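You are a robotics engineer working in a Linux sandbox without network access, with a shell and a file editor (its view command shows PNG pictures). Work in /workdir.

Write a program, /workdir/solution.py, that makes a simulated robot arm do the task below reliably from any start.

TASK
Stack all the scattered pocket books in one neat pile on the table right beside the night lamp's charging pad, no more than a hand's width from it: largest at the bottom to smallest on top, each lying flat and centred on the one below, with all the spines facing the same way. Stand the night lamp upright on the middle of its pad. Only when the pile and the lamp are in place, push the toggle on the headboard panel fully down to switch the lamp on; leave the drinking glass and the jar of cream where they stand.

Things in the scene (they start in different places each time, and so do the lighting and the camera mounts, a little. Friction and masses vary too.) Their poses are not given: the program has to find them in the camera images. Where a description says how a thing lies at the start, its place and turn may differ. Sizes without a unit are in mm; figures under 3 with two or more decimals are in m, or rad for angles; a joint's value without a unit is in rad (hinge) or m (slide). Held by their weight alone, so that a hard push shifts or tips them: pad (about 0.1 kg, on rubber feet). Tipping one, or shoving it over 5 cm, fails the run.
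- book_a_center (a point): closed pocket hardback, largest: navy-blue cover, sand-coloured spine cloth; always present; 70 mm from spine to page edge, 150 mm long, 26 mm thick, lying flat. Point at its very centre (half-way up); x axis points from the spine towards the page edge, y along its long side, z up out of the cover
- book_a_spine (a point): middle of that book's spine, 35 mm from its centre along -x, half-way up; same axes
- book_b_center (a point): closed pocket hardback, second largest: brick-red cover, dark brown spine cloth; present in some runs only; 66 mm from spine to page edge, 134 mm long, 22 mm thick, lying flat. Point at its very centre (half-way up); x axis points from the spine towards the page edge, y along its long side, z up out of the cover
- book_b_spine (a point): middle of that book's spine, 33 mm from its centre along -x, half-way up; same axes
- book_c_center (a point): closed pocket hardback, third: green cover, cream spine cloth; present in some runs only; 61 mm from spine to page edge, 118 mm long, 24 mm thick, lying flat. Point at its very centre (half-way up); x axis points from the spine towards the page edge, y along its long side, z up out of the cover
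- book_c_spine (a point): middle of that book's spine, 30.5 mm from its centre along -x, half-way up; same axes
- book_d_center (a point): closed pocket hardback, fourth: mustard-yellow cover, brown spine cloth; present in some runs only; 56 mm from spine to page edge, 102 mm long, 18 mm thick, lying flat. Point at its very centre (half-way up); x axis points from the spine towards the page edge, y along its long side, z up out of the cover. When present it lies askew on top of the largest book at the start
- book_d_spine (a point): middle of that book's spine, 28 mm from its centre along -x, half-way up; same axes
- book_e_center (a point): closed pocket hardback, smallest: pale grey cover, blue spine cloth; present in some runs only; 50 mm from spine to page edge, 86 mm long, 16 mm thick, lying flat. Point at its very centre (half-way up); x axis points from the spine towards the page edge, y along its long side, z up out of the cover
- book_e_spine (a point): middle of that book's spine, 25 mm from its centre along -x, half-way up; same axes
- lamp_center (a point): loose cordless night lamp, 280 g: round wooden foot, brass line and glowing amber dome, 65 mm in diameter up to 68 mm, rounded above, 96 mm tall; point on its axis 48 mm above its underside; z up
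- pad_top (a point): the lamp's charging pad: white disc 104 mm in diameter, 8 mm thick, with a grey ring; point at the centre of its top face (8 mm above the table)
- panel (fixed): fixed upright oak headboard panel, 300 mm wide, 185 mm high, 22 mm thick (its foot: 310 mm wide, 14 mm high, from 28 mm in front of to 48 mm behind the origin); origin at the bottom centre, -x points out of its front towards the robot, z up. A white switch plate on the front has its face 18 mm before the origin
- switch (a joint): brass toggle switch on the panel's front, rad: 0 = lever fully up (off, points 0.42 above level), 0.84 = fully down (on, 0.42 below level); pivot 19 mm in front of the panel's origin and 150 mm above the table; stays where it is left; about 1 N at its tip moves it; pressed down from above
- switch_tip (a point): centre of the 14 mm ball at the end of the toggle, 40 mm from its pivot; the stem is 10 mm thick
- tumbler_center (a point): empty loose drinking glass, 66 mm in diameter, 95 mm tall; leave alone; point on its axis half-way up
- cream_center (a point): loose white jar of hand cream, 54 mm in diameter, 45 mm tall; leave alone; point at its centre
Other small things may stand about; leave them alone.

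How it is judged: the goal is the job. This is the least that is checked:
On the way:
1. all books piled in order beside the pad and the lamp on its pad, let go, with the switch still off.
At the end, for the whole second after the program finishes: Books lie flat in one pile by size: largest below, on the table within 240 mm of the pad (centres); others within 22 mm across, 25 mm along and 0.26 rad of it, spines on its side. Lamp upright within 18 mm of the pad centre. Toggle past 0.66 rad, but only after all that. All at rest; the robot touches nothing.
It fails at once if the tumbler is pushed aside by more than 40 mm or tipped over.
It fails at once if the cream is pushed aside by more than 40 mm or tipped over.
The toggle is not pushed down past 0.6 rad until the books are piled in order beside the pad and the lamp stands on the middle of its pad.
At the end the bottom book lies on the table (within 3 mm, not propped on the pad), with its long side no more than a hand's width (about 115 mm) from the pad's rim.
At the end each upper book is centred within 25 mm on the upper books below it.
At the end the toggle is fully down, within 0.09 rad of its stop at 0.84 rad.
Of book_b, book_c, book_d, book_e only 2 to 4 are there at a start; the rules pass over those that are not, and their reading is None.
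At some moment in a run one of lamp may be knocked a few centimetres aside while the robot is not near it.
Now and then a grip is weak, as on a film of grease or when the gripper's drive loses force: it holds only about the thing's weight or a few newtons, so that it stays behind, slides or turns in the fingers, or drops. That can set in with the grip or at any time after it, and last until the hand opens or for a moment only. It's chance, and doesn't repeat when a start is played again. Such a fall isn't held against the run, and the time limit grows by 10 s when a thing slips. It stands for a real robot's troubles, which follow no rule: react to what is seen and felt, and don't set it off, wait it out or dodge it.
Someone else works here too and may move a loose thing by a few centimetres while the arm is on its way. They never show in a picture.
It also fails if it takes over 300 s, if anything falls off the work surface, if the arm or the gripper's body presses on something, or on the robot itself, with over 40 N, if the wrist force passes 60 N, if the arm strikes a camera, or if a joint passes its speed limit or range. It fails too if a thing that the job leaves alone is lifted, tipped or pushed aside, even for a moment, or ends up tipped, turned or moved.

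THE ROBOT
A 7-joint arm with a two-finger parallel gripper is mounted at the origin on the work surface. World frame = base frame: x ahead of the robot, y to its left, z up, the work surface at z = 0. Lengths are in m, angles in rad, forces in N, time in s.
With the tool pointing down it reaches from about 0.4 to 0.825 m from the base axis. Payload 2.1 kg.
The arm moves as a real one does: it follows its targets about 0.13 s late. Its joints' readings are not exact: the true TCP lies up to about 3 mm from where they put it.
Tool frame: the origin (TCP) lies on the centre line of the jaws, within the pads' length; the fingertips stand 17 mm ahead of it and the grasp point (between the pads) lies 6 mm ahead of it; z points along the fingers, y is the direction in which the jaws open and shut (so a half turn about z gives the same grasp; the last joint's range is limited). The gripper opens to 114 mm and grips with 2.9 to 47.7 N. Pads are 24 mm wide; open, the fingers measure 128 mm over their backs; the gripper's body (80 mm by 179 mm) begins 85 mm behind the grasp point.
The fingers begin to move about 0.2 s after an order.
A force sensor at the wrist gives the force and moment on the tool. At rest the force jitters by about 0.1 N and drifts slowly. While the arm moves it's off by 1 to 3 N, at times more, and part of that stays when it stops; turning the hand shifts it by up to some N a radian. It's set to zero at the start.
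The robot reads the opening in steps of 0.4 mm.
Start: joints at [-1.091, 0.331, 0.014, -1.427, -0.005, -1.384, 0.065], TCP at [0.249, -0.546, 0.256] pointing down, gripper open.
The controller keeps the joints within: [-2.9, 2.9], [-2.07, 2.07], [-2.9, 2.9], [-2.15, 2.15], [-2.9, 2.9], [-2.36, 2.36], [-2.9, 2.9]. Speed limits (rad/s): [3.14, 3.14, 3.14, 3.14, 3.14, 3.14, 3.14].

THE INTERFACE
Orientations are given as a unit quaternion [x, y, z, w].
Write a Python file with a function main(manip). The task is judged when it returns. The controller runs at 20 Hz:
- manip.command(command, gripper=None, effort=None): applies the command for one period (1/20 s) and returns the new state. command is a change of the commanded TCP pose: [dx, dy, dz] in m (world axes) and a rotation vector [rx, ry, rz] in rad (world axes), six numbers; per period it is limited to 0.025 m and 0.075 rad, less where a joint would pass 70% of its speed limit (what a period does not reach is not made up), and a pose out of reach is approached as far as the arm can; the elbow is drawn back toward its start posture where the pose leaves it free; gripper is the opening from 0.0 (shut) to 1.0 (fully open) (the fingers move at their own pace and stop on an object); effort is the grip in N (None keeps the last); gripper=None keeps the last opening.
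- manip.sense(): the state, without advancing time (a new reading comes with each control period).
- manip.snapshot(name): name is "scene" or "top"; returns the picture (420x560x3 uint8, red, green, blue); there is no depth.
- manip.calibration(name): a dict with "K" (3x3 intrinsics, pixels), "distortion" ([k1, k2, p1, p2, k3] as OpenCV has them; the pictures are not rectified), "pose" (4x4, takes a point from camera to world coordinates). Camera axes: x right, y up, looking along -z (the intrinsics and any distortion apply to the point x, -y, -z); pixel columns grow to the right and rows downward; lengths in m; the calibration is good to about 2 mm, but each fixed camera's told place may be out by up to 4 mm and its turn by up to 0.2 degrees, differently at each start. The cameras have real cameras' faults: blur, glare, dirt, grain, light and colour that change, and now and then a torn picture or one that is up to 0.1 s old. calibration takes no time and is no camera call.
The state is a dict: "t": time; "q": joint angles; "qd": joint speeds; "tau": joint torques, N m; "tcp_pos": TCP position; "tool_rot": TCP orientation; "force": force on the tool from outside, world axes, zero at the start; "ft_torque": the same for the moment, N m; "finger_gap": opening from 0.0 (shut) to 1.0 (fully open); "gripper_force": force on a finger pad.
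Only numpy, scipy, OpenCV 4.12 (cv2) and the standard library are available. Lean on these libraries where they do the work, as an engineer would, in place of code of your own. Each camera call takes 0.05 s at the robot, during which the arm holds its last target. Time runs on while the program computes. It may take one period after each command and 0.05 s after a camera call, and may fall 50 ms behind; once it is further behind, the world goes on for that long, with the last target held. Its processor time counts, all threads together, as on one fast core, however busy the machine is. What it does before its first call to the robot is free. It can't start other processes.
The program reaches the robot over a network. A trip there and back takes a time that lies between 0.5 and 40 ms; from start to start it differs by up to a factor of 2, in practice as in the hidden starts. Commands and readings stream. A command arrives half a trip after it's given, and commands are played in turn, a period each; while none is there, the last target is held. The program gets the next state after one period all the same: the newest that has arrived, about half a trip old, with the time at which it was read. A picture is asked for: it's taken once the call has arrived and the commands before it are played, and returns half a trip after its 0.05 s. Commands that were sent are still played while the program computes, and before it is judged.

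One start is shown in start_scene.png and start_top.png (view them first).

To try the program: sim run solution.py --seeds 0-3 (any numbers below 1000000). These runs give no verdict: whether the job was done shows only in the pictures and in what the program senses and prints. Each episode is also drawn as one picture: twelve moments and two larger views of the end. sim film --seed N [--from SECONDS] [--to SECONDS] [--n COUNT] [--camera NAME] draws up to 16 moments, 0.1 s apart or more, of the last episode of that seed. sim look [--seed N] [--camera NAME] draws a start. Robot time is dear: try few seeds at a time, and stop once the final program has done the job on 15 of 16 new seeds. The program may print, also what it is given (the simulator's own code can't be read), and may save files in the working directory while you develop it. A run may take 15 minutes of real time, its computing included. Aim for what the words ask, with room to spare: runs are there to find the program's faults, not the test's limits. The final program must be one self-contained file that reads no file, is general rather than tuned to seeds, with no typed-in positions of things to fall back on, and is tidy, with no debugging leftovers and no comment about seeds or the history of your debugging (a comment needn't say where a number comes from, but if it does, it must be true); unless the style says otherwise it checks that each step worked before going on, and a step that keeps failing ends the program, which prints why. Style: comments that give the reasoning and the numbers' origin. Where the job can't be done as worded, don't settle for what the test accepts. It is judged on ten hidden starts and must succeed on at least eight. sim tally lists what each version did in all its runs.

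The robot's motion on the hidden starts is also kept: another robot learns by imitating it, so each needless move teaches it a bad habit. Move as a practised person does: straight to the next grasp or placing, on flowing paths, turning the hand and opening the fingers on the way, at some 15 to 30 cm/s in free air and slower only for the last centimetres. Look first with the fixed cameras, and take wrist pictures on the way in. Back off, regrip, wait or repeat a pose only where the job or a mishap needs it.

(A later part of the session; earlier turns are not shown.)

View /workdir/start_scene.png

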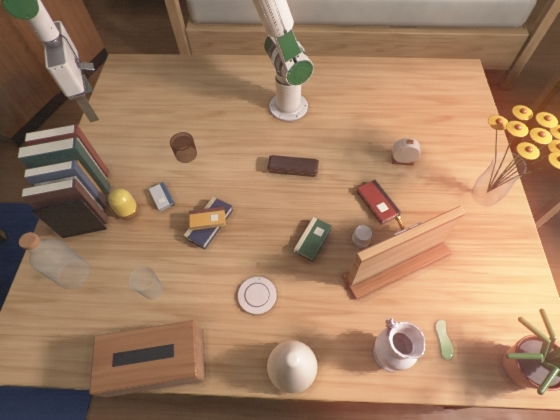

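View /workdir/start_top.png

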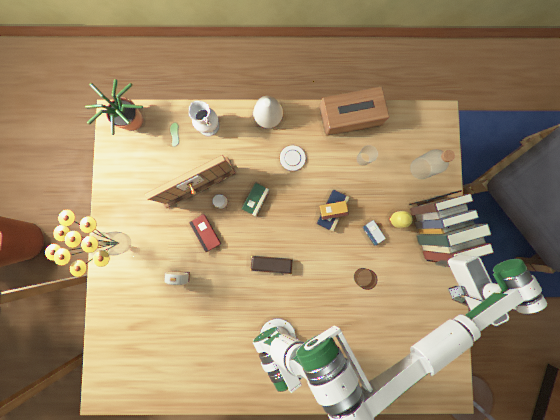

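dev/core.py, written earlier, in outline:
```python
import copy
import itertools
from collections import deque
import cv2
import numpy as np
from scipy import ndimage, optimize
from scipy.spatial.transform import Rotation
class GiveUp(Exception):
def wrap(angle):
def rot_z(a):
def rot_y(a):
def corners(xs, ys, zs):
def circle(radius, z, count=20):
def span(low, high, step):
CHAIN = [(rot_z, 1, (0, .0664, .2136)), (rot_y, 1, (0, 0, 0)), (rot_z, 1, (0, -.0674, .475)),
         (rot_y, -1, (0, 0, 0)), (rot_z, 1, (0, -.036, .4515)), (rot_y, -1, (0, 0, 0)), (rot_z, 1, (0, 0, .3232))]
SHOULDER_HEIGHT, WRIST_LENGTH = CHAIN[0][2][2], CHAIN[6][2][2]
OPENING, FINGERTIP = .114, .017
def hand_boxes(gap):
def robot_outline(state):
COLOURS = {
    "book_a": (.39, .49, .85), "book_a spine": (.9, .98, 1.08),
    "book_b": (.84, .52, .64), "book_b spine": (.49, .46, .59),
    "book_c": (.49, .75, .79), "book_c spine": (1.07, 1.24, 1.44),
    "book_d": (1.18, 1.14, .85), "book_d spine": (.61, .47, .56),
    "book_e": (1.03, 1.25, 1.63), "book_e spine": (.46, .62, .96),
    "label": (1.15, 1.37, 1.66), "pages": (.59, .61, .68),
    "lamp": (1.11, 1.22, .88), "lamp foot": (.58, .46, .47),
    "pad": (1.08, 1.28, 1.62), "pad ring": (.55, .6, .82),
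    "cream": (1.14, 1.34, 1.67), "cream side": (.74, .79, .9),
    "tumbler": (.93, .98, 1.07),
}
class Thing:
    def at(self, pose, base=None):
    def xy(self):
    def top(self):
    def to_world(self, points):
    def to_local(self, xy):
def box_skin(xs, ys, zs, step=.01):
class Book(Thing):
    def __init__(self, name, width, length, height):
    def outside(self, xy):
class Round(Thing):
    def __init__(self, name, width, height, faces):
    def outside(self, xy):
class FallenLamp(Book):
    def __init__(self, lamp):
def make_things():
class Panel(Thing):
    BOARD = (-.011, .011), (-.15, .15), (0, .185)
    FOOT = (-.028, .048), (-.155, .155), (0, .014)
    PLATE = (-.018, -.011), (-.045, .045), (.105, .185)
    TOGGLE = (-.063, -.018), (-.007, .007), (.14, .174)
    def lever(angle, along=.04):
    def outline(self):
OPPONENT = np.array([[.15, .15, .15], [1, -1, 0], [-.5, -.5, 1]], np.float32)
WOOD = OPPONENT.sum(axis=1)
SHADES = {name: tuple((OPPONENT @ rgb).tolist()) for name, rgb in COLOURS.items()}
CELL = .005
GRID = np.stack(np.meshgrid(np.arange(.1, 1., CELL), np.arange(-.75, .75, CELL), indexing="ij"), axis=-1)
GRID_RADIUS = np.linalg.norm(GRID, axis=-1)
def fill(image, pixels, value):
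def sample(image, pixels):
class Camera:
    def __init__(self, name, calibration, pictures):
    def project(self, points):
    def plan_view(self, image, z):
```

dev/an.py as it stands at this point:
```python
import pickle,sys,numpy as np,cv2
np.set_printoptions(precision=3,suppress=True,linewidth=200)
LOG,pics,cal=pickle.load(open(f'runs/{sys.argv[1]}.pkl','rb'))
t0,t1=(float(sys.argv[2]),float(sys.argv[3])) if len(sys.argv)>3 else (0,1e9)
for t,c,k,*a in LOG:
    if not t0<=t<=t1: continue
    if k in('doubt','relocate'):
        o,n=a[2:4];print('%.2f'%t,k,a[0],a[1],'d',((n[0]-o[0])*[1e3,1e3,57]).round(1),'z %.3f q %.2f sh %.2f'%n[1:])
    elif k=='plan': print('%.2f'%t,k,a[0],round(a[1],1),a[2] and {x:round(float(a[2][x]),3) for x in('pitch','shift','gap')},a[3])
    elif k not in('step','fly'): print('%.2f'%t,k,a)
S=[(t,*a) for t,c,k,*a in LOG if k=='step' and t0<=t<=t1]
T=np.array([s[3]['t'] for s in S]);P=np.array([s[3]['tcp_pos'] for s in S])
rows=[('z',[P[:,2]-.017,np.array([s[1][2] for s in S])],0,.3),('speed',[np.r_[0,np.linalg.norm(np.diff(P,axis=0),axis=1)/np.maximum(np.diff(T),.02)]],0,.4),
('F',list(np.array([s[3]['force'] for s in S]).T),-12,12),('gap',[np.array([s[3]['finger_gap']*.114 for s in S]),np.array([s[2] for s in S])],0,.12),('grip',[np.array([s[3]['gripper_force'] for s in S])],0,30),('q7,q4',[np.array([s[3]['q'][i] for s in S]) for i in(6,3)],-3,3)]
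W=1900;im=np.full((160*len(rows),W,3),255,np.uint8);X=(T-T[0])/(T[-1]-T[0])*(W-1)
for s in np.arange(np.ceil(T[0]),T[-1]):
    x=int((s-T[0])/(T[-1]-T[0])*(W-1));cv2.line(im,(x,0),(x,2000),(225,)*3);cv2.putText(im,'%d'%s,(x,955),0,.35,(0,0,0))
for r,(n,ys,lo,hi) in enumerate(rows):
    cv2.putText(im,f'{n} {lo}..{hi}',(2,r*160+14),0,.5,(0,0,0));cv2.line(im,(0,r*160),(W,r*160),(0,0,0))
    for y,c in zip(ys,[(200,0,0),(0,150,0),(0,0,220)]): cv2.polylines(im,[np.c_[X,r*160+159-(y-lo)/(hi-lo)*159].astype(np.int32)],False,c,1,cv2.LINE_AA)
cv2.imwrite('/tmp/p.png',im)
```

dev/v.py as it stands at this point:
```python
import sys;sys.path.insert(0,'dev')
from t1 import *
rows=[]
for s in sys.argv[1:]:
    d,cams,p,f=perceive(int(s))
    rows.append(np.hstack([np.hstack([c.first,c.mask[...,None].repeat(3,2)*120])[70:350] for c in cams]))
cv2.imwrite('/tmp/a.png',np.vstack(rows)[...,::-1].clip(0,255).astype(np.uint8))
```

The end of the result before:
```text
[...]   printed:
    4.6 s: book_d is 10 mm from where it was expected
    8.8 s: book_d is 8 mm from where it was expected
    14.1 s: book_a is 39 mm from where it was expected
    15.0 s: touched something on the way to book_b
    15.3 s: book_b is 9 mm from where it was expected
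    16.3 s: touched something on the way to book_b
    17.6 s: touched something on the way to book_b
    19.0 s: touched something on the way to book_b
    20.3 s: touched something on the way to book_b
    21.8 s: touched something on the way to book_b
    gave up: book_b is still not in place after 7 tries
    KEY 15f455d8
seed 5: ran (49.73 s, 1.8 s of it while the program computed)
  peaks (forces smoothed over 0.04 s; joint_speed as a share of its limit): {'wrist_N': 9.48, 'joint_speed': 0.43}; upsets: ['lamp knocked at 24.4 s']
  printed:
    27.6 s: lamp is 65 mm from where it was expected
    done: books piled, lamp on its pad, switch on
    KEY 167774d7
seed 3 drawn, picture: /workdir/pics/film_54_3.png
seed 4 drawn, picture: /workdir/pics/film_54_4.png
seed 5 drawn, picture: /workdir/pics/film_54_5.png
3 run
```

```bash
cd /workdir; python3 dev/an.py 15f455d8 0 17
```

View /tmp/p.png

View /workdir/pics/film_54_4.png

```text
1.80 resync [array([ 0.251, -0.543,  0.236])]
1.88 plan book_d 1.2 {'pitch': 0.0, 'shift': 0.0, 'gap': 0.082} (np.float64(0.0), 'book_a')
1.88 path [np.float64(-0.002), 0.0, np.float64(0.07492401429629396), 0, 1]
3.46 doubt book_d 1 d [-0.1 -0.9 -1.6] z 0.026 q 0.79 sh 0.69
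3.46 doubt lamp 1 d [-0.6 -1.2  0. ] z 0.000 q 0.55 sh 1.00
4.01 flown [None]
4.21 doubt book_d 2 d [ 0.8 -7.   7.8] z 0.026 q 0.77 sh 0.42
4.21 doubt pad 2 d [ 0. -0.  0.] z 0.000 q 0.95 sh 1.00
4.21 doubt cream 2 d [ 0. -0.  0.] z 0.000 q 0.88 sh 1.00
4.21 doubt book_b 2 d [0.  0.  0.1] z 0.000 q 0.83 sh 1.00
4.21 doubt lamp 2 d [ 0.5 -1.5  0. ] z 0.000 q 0.65 sh 1.00
4.21 doubt tumbler 2 d [-0.1  0.   0. ] z 0.000 q 0.61 sh 1.00
4.71 relocate book_d 2 d [-2.4 -9.8  6.7] z 0.026 q 0.78 sh 0.39
4.76 relocate book_a 2 d [-0.1 -0.8 -0.9] z 0.000 q 0.84 sh 0.43
4.76 path [np.float64(-0.002), np.float64(0.06079881717255346), np.float64(0.06079881717255346), 0, 1]
6.21 flown [None]
6.26 plan book_a 2.7 {'pitch': 0.45, 'shift': 0.0, 'gap': 0.096} (np.float64(0.09007383112616672), 'lamp')
6.26 path [np.float64(-0.002), np.float64(0.06070994577678478), np.float64(0.06070994577678478), 0, 1]
7.64 doubt book_a 1 d [-0.3 -0.6  0.9] z 0.000 q 0.79 sh 0.90
7.64 doubt book_d 1 d [-5.6 -3.9  1.3] z 0.000 q 0.69 sh 1.00
7.69 doubt lamp 1 d [-1.  -0.2  0. ] z 0.000 q 0.54 sh 1.00
8.24 flown [None]
8.44 doubt book_d 2 d [-6.1 -3.8  2.3] z 0.000 q 0.77 sh 1.00
8.44 doubt pad 2 d [-0.1  0.   0. ] z 0.000 q 0.95 sh 1.00
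8.44 doubt cream 2 d [-0.  -0.2  0. ] z 0.000 q 0.87 sh 1.00
8.44 doubt book_a 2 d [-1.6 -0.4  1.3] z 0.000 q 0.77 sh 0.80
8.44 doubt book_b 2 d [ 0.1  0.  -0. ] z 0.000 q 0.84 sh 1.00
8.44 doubt lamp 2 d [-0.8  0.5  0. ] z 0.000 q 0.54 sh 1.00
8.44 doubt tumbler 2 d [-0.1  0.1  0. ] z 0.000 q 0.59 sh 1.00
8.79 resync [array([-0.002,  0.001,  0.003])]
8.94 relocate book_d 2 d [-7.1 -4.5 -0.6] z 0.000 q 0.79 sh 1.00
9.03 path [np.float64(-0.0020336439887726696), np.float64(0.13577272228352721), np.float64(0.13577272228352721), 0, 9]
11.52 doubt pad 1 d [-0.6  0.   0. ] z 0.000 q 0.95 sh 1.00
12.17 flown ['contact']
12.22 plan book_b 2.2 {'pitch': 0.0, 'shift': 0.0, 'gap': 0.092} (np.float64(0.0), 'cream')
12.22 path [np.float64(-0.002), np.float64(0.06794961936909143), np.float64(0.06794961936909143), 0, 1]
14.09 doubt book_b 1 d [-0.5 -0.8  0.8] z 0.000 q 0.78 sh 0.56
14.09 doubt book_a 1 d [-12.5 -17.8  -0.9] z 0.000 q 0.45 sh 1.00
14.29 relocate book_a 2 d [ -14.6  -35.9 -352.3] z 0.000 q 0.88 sh 1.00
14.29 flown ['doubt']
14.29 plan book_b 1.7 {'pitch': 0.0, 'shift': 0.0, 'gap': 0.092} (np.float64(0.0), 'cream')
14.29 path [np.float64(-0.005199995636940003), 0.0, np.float64(0.04339390639044503), 0, 1]
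14.47 doubt book_b 1 d [-0.7 -0.2  1.1] z 0.000 q 0.78 sh 0.71
14.97 flown ['contact']
15.42 relocate book_b 2 d [-3.3 -8.7  3.4] z 0.000 q 0.79 sh 0.64
15.42 relocate book_d 2 d [-0.3  0.1  0.1] z 0.000 q 0.79 sh 1.00
15.47 relocate pad 2 d [ 0.1 -0.   0. ] z 0.000 q 0.95 sh 1.00
15.47 relocate cream 2 d [-0.   0.3  0. ] z 0.000 q 0.88 sh 1.00
15.47 relocate book_a 2 d [0.1 0.1 0. ] z 0.000 q 0.88 sh 1.00
15.59 relocate lamp 2 d [0.6 0.9 0. ] z 0.000 q 0.61 sh 1.00
15.59 relocate tumbler 2 d [ 0.4 -0.1  0. ] z 0.000 q 0.53 sh 1.00
15.64 plan book_b 1.7 {'pitch': 0.0, 'shift': 0.0, 'gap': 0.092} (np.float64(0.0), 'cream')
15.64 path [np.float64(-0.0034752547740936283), 0.0, np.float64(0.035), 0, 1]
15.77 doubt book_b 1 d [ 0.  -0.1 -0.1] z 0.000 q 0.77 sh 0.67
16.32 flown ['contact']
16.77 relocate book_b 2 d [-0.4 -6.1  1.5] z 0.000 q 0.78 sh 0.68
16.82 relocate book_d 2 d [ 0.4 -0.2  0.7] z 0.000 q 0.79 sh 1.00
16.82 relocate pad 2 d [-0.  0.  0.] z 0.000 q 0.95 sh 1.00
16.82 relocate cream 2 d [ 0. -0.  0.] z 0.000 q 0.88 sh 1.00
16.88 relocate book_a 2 d [-0. -0. -0.] z 0.000 q 0.88 sh 1.00
16.98 relocate lamp 2 d [-0.1 -0.1  0. ] z 0.000 q 0.61 sh 1.00
16.98 relocate tumbler 2 d [-0.   0.1  0. ] z 0.000 q 0.54 sh 1.00
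16.98 plan book_b 1.6 {'pitch': 0.0, 'shift': 0.0, 'gap': 0.092} (np.float64(0.0), 'cream')
16.98 path [np.float64(-0.003485079109668732), 0.0, np.float64(0.035), 0, 1]
```

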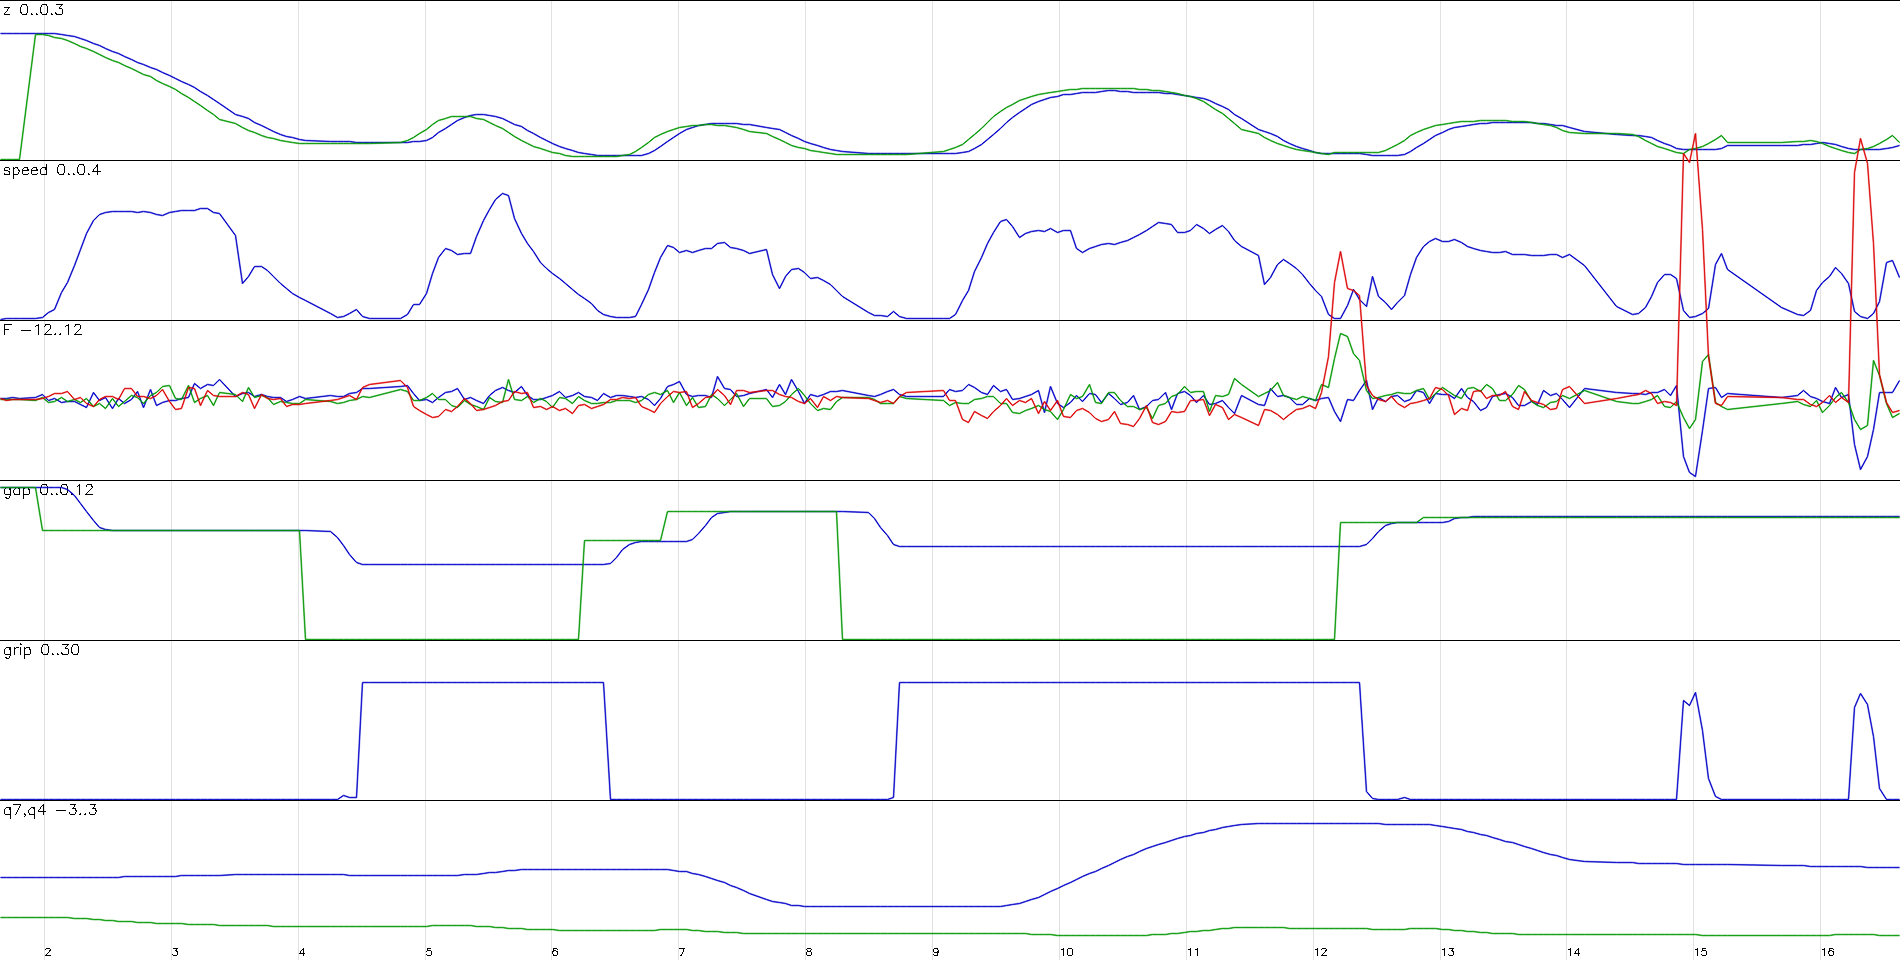

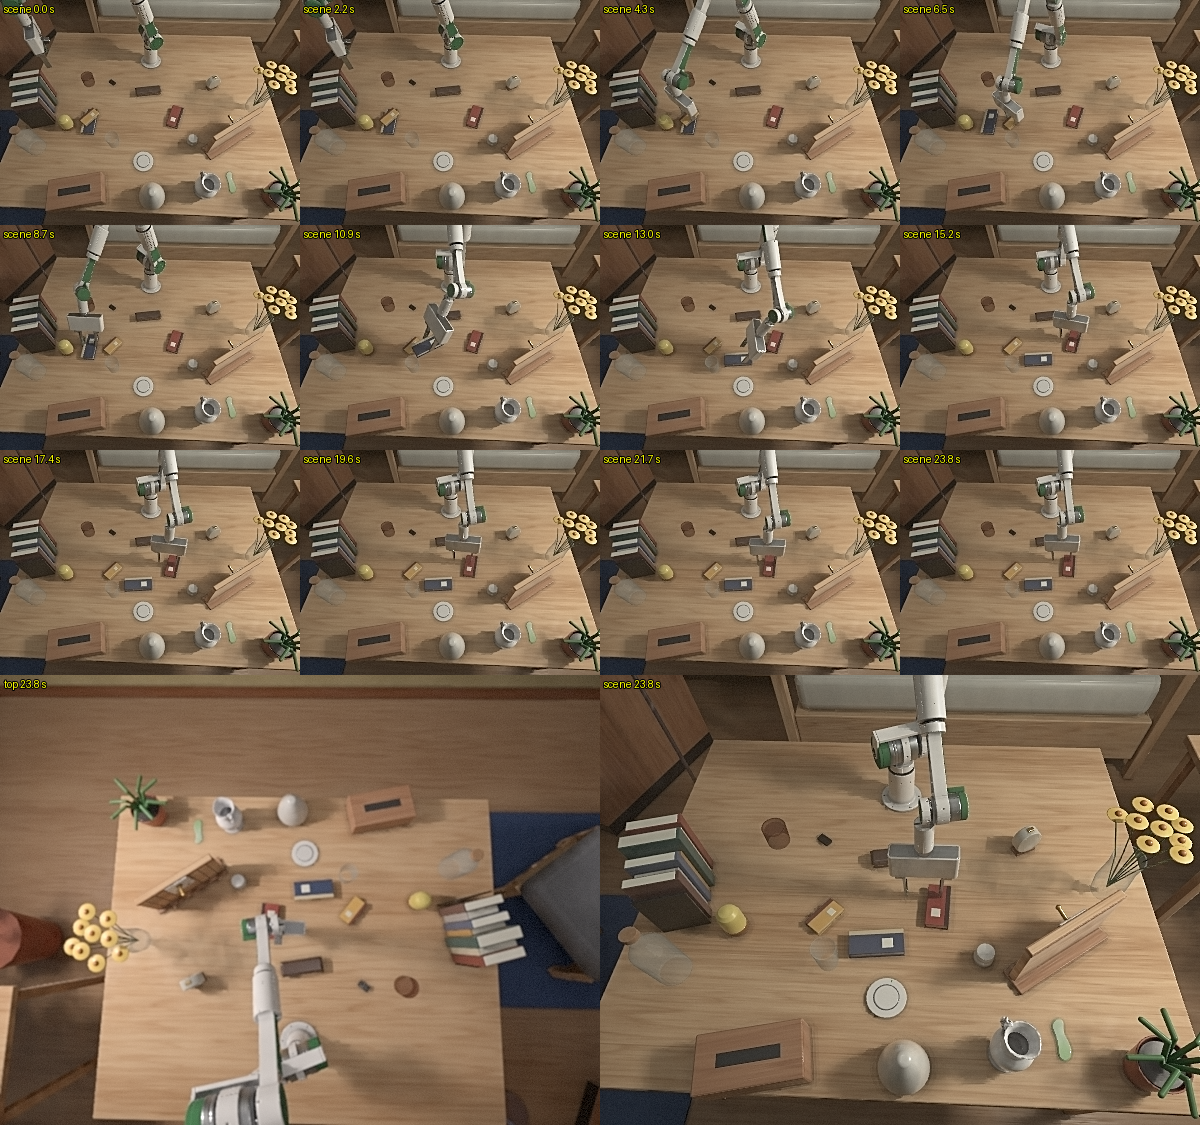

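```bash
cd /workdir; cat > dev/pic.py <<'E'
import sys;sys.path.insert(0,'dev')
from core import *
import pickle
LOG,pics,cal=pickle.load(open(f'runs/{sys.argv[1]}.pkl','rb'))
cams={n:Camera(n,cal[n],[p for m,s,p in pics[:6] if m==n]) for n in cal}
t0,t1=map(float,sys.argv[2:4]);out=[]
for n,s,p in pics:
    if t0<=s['t']<=t1:
        c=cams[n];ctr=np.array([*map(float,sys.argv[4:6]),.02]) if len(sys.argv)>4 else s['tcp_pos']
        u=c.project(ctr).astype(int);c.hide(robot_outline(s));k=5
        im=cv2.resize(p,None,fx=k,fy=k,interpolation=cv2.INTER_CUBIC)
        cv2.drawContours(im,cv2.findContours(cv2.resize(c.hidden,None,fx=k,fy=k,interpolation=cv2.INTER_NEAREST),cv2.RETR_LIST,1)[0],-1,(0,255,255),1)
        im=cv2.copyMakeBorder(im,250,250,250,250,0)[u[1]*k:u[1]*k+500,u[0]*k:u[0]*k+500].copy();cv2.putText(im,'%.2f'%s['t'],(5,20),0,.6,(255,255,255));out.append(im)
out=out[:12]
while len(out)%4: out.append(0*out[0])
cv2.imwrite('/tmp/a.png',np.vstack([np.hstack(out[i:i+4]) for i in range(0,len(out),4)])[...,::-1])
E
python3 dev/pic.py 15f455d8 3 8.5;  python3 dev/an.py 173f4a32 0 10
```

View /tmp/a.png

```text
1.95 resync [array([ 0.251, -0.543,  0.236])]
2.12 plan book_d 2.6 {'pitch': 0.0, 'shift': 0.015, 'gap': 0.082} (np.float64(0.0), 'pad')
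2.12 path [np.float64(-0.002), 0.0, np.float64(0.14175898813527416), 0, 4]
5.58 doubt book_d 1 d [ 0.7  1.1 -0.9] z 0.026 q 0.79 sh 0.60
6.17 flown [None]
6.41 doubt book_d 2 d [ 0.7  1.  -1.6] z 0.026 q 0.85 sh 0.41
6.41 doubt pad 2 d [-11.7  18.9   0. ] z 0.000 q 0.88 sh 1.00
6.41 doubt book_e 2 d [-0.4 -0.1  0.1] z 0.000 q 0.94 sh 1.00
6.41 doubt cream 2 d [-0.1  0.   0. ] z 0.000 q 0.89 sh 1.00
6.41 doubt book_b 2 d [0.2 0.5 0.1] z 0.000 q 0.81 sh 1.00
6.41 doubt lamp 2 d [-0.3  0.   0. ] z 0.000 q 0.63 sh 1.00
6.46 doubt tumbler 2 d [-0.1  0.1  0. ] z 0.000 q 0.66 sh 1.00
6.71 resync [array([-0.003, -0.002,  0.002])]
6.89 relocate pad 2 d [-12.   20.6   0. ] z 0.000 q 0.91 sh 1.00
6.94 path [np.float64(-0.001460990958843402), np.float64(0.12063542501017302), np.float64(0.060635425010173015), 1, 10]
8.69 flown [None]
8.74 plan book_a 2.8 {'pitch': 0.0, 'shift': 0.03, 'gap': 0.096} (np.float64(0.13127916066760037), 'clutter')
8.74 path [np.float64(-0.002), np.float64(0.05930320530516757), np.float64(0.05930320530516757), 0, 1]
9.59 doubt book_a 1 d [-0.6 -1.3  1.1] z 0.000 q 0.77 sh 0.53
9.59 doubt book_d 1 d [ 7.4 -4.8  2.2] z 0.000 q 0.76 sh 0.48
9.82 relocate book_d 2 d [ 7.9 -4.7  2.6] z 0.000 q 0.71 sh 0.48
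9.82 flown ['doubt']
9.88 plan book_a 2.8 {'pitch': 0.0, 'shift': 0.03, 'gap': 0.096} (np.float64(0.13127916066760037), 'clutter')
9.88 path [np.float64(-0.005199997127056122), 0.0, np.float64(0.05672657916851658), 0, 1]
```

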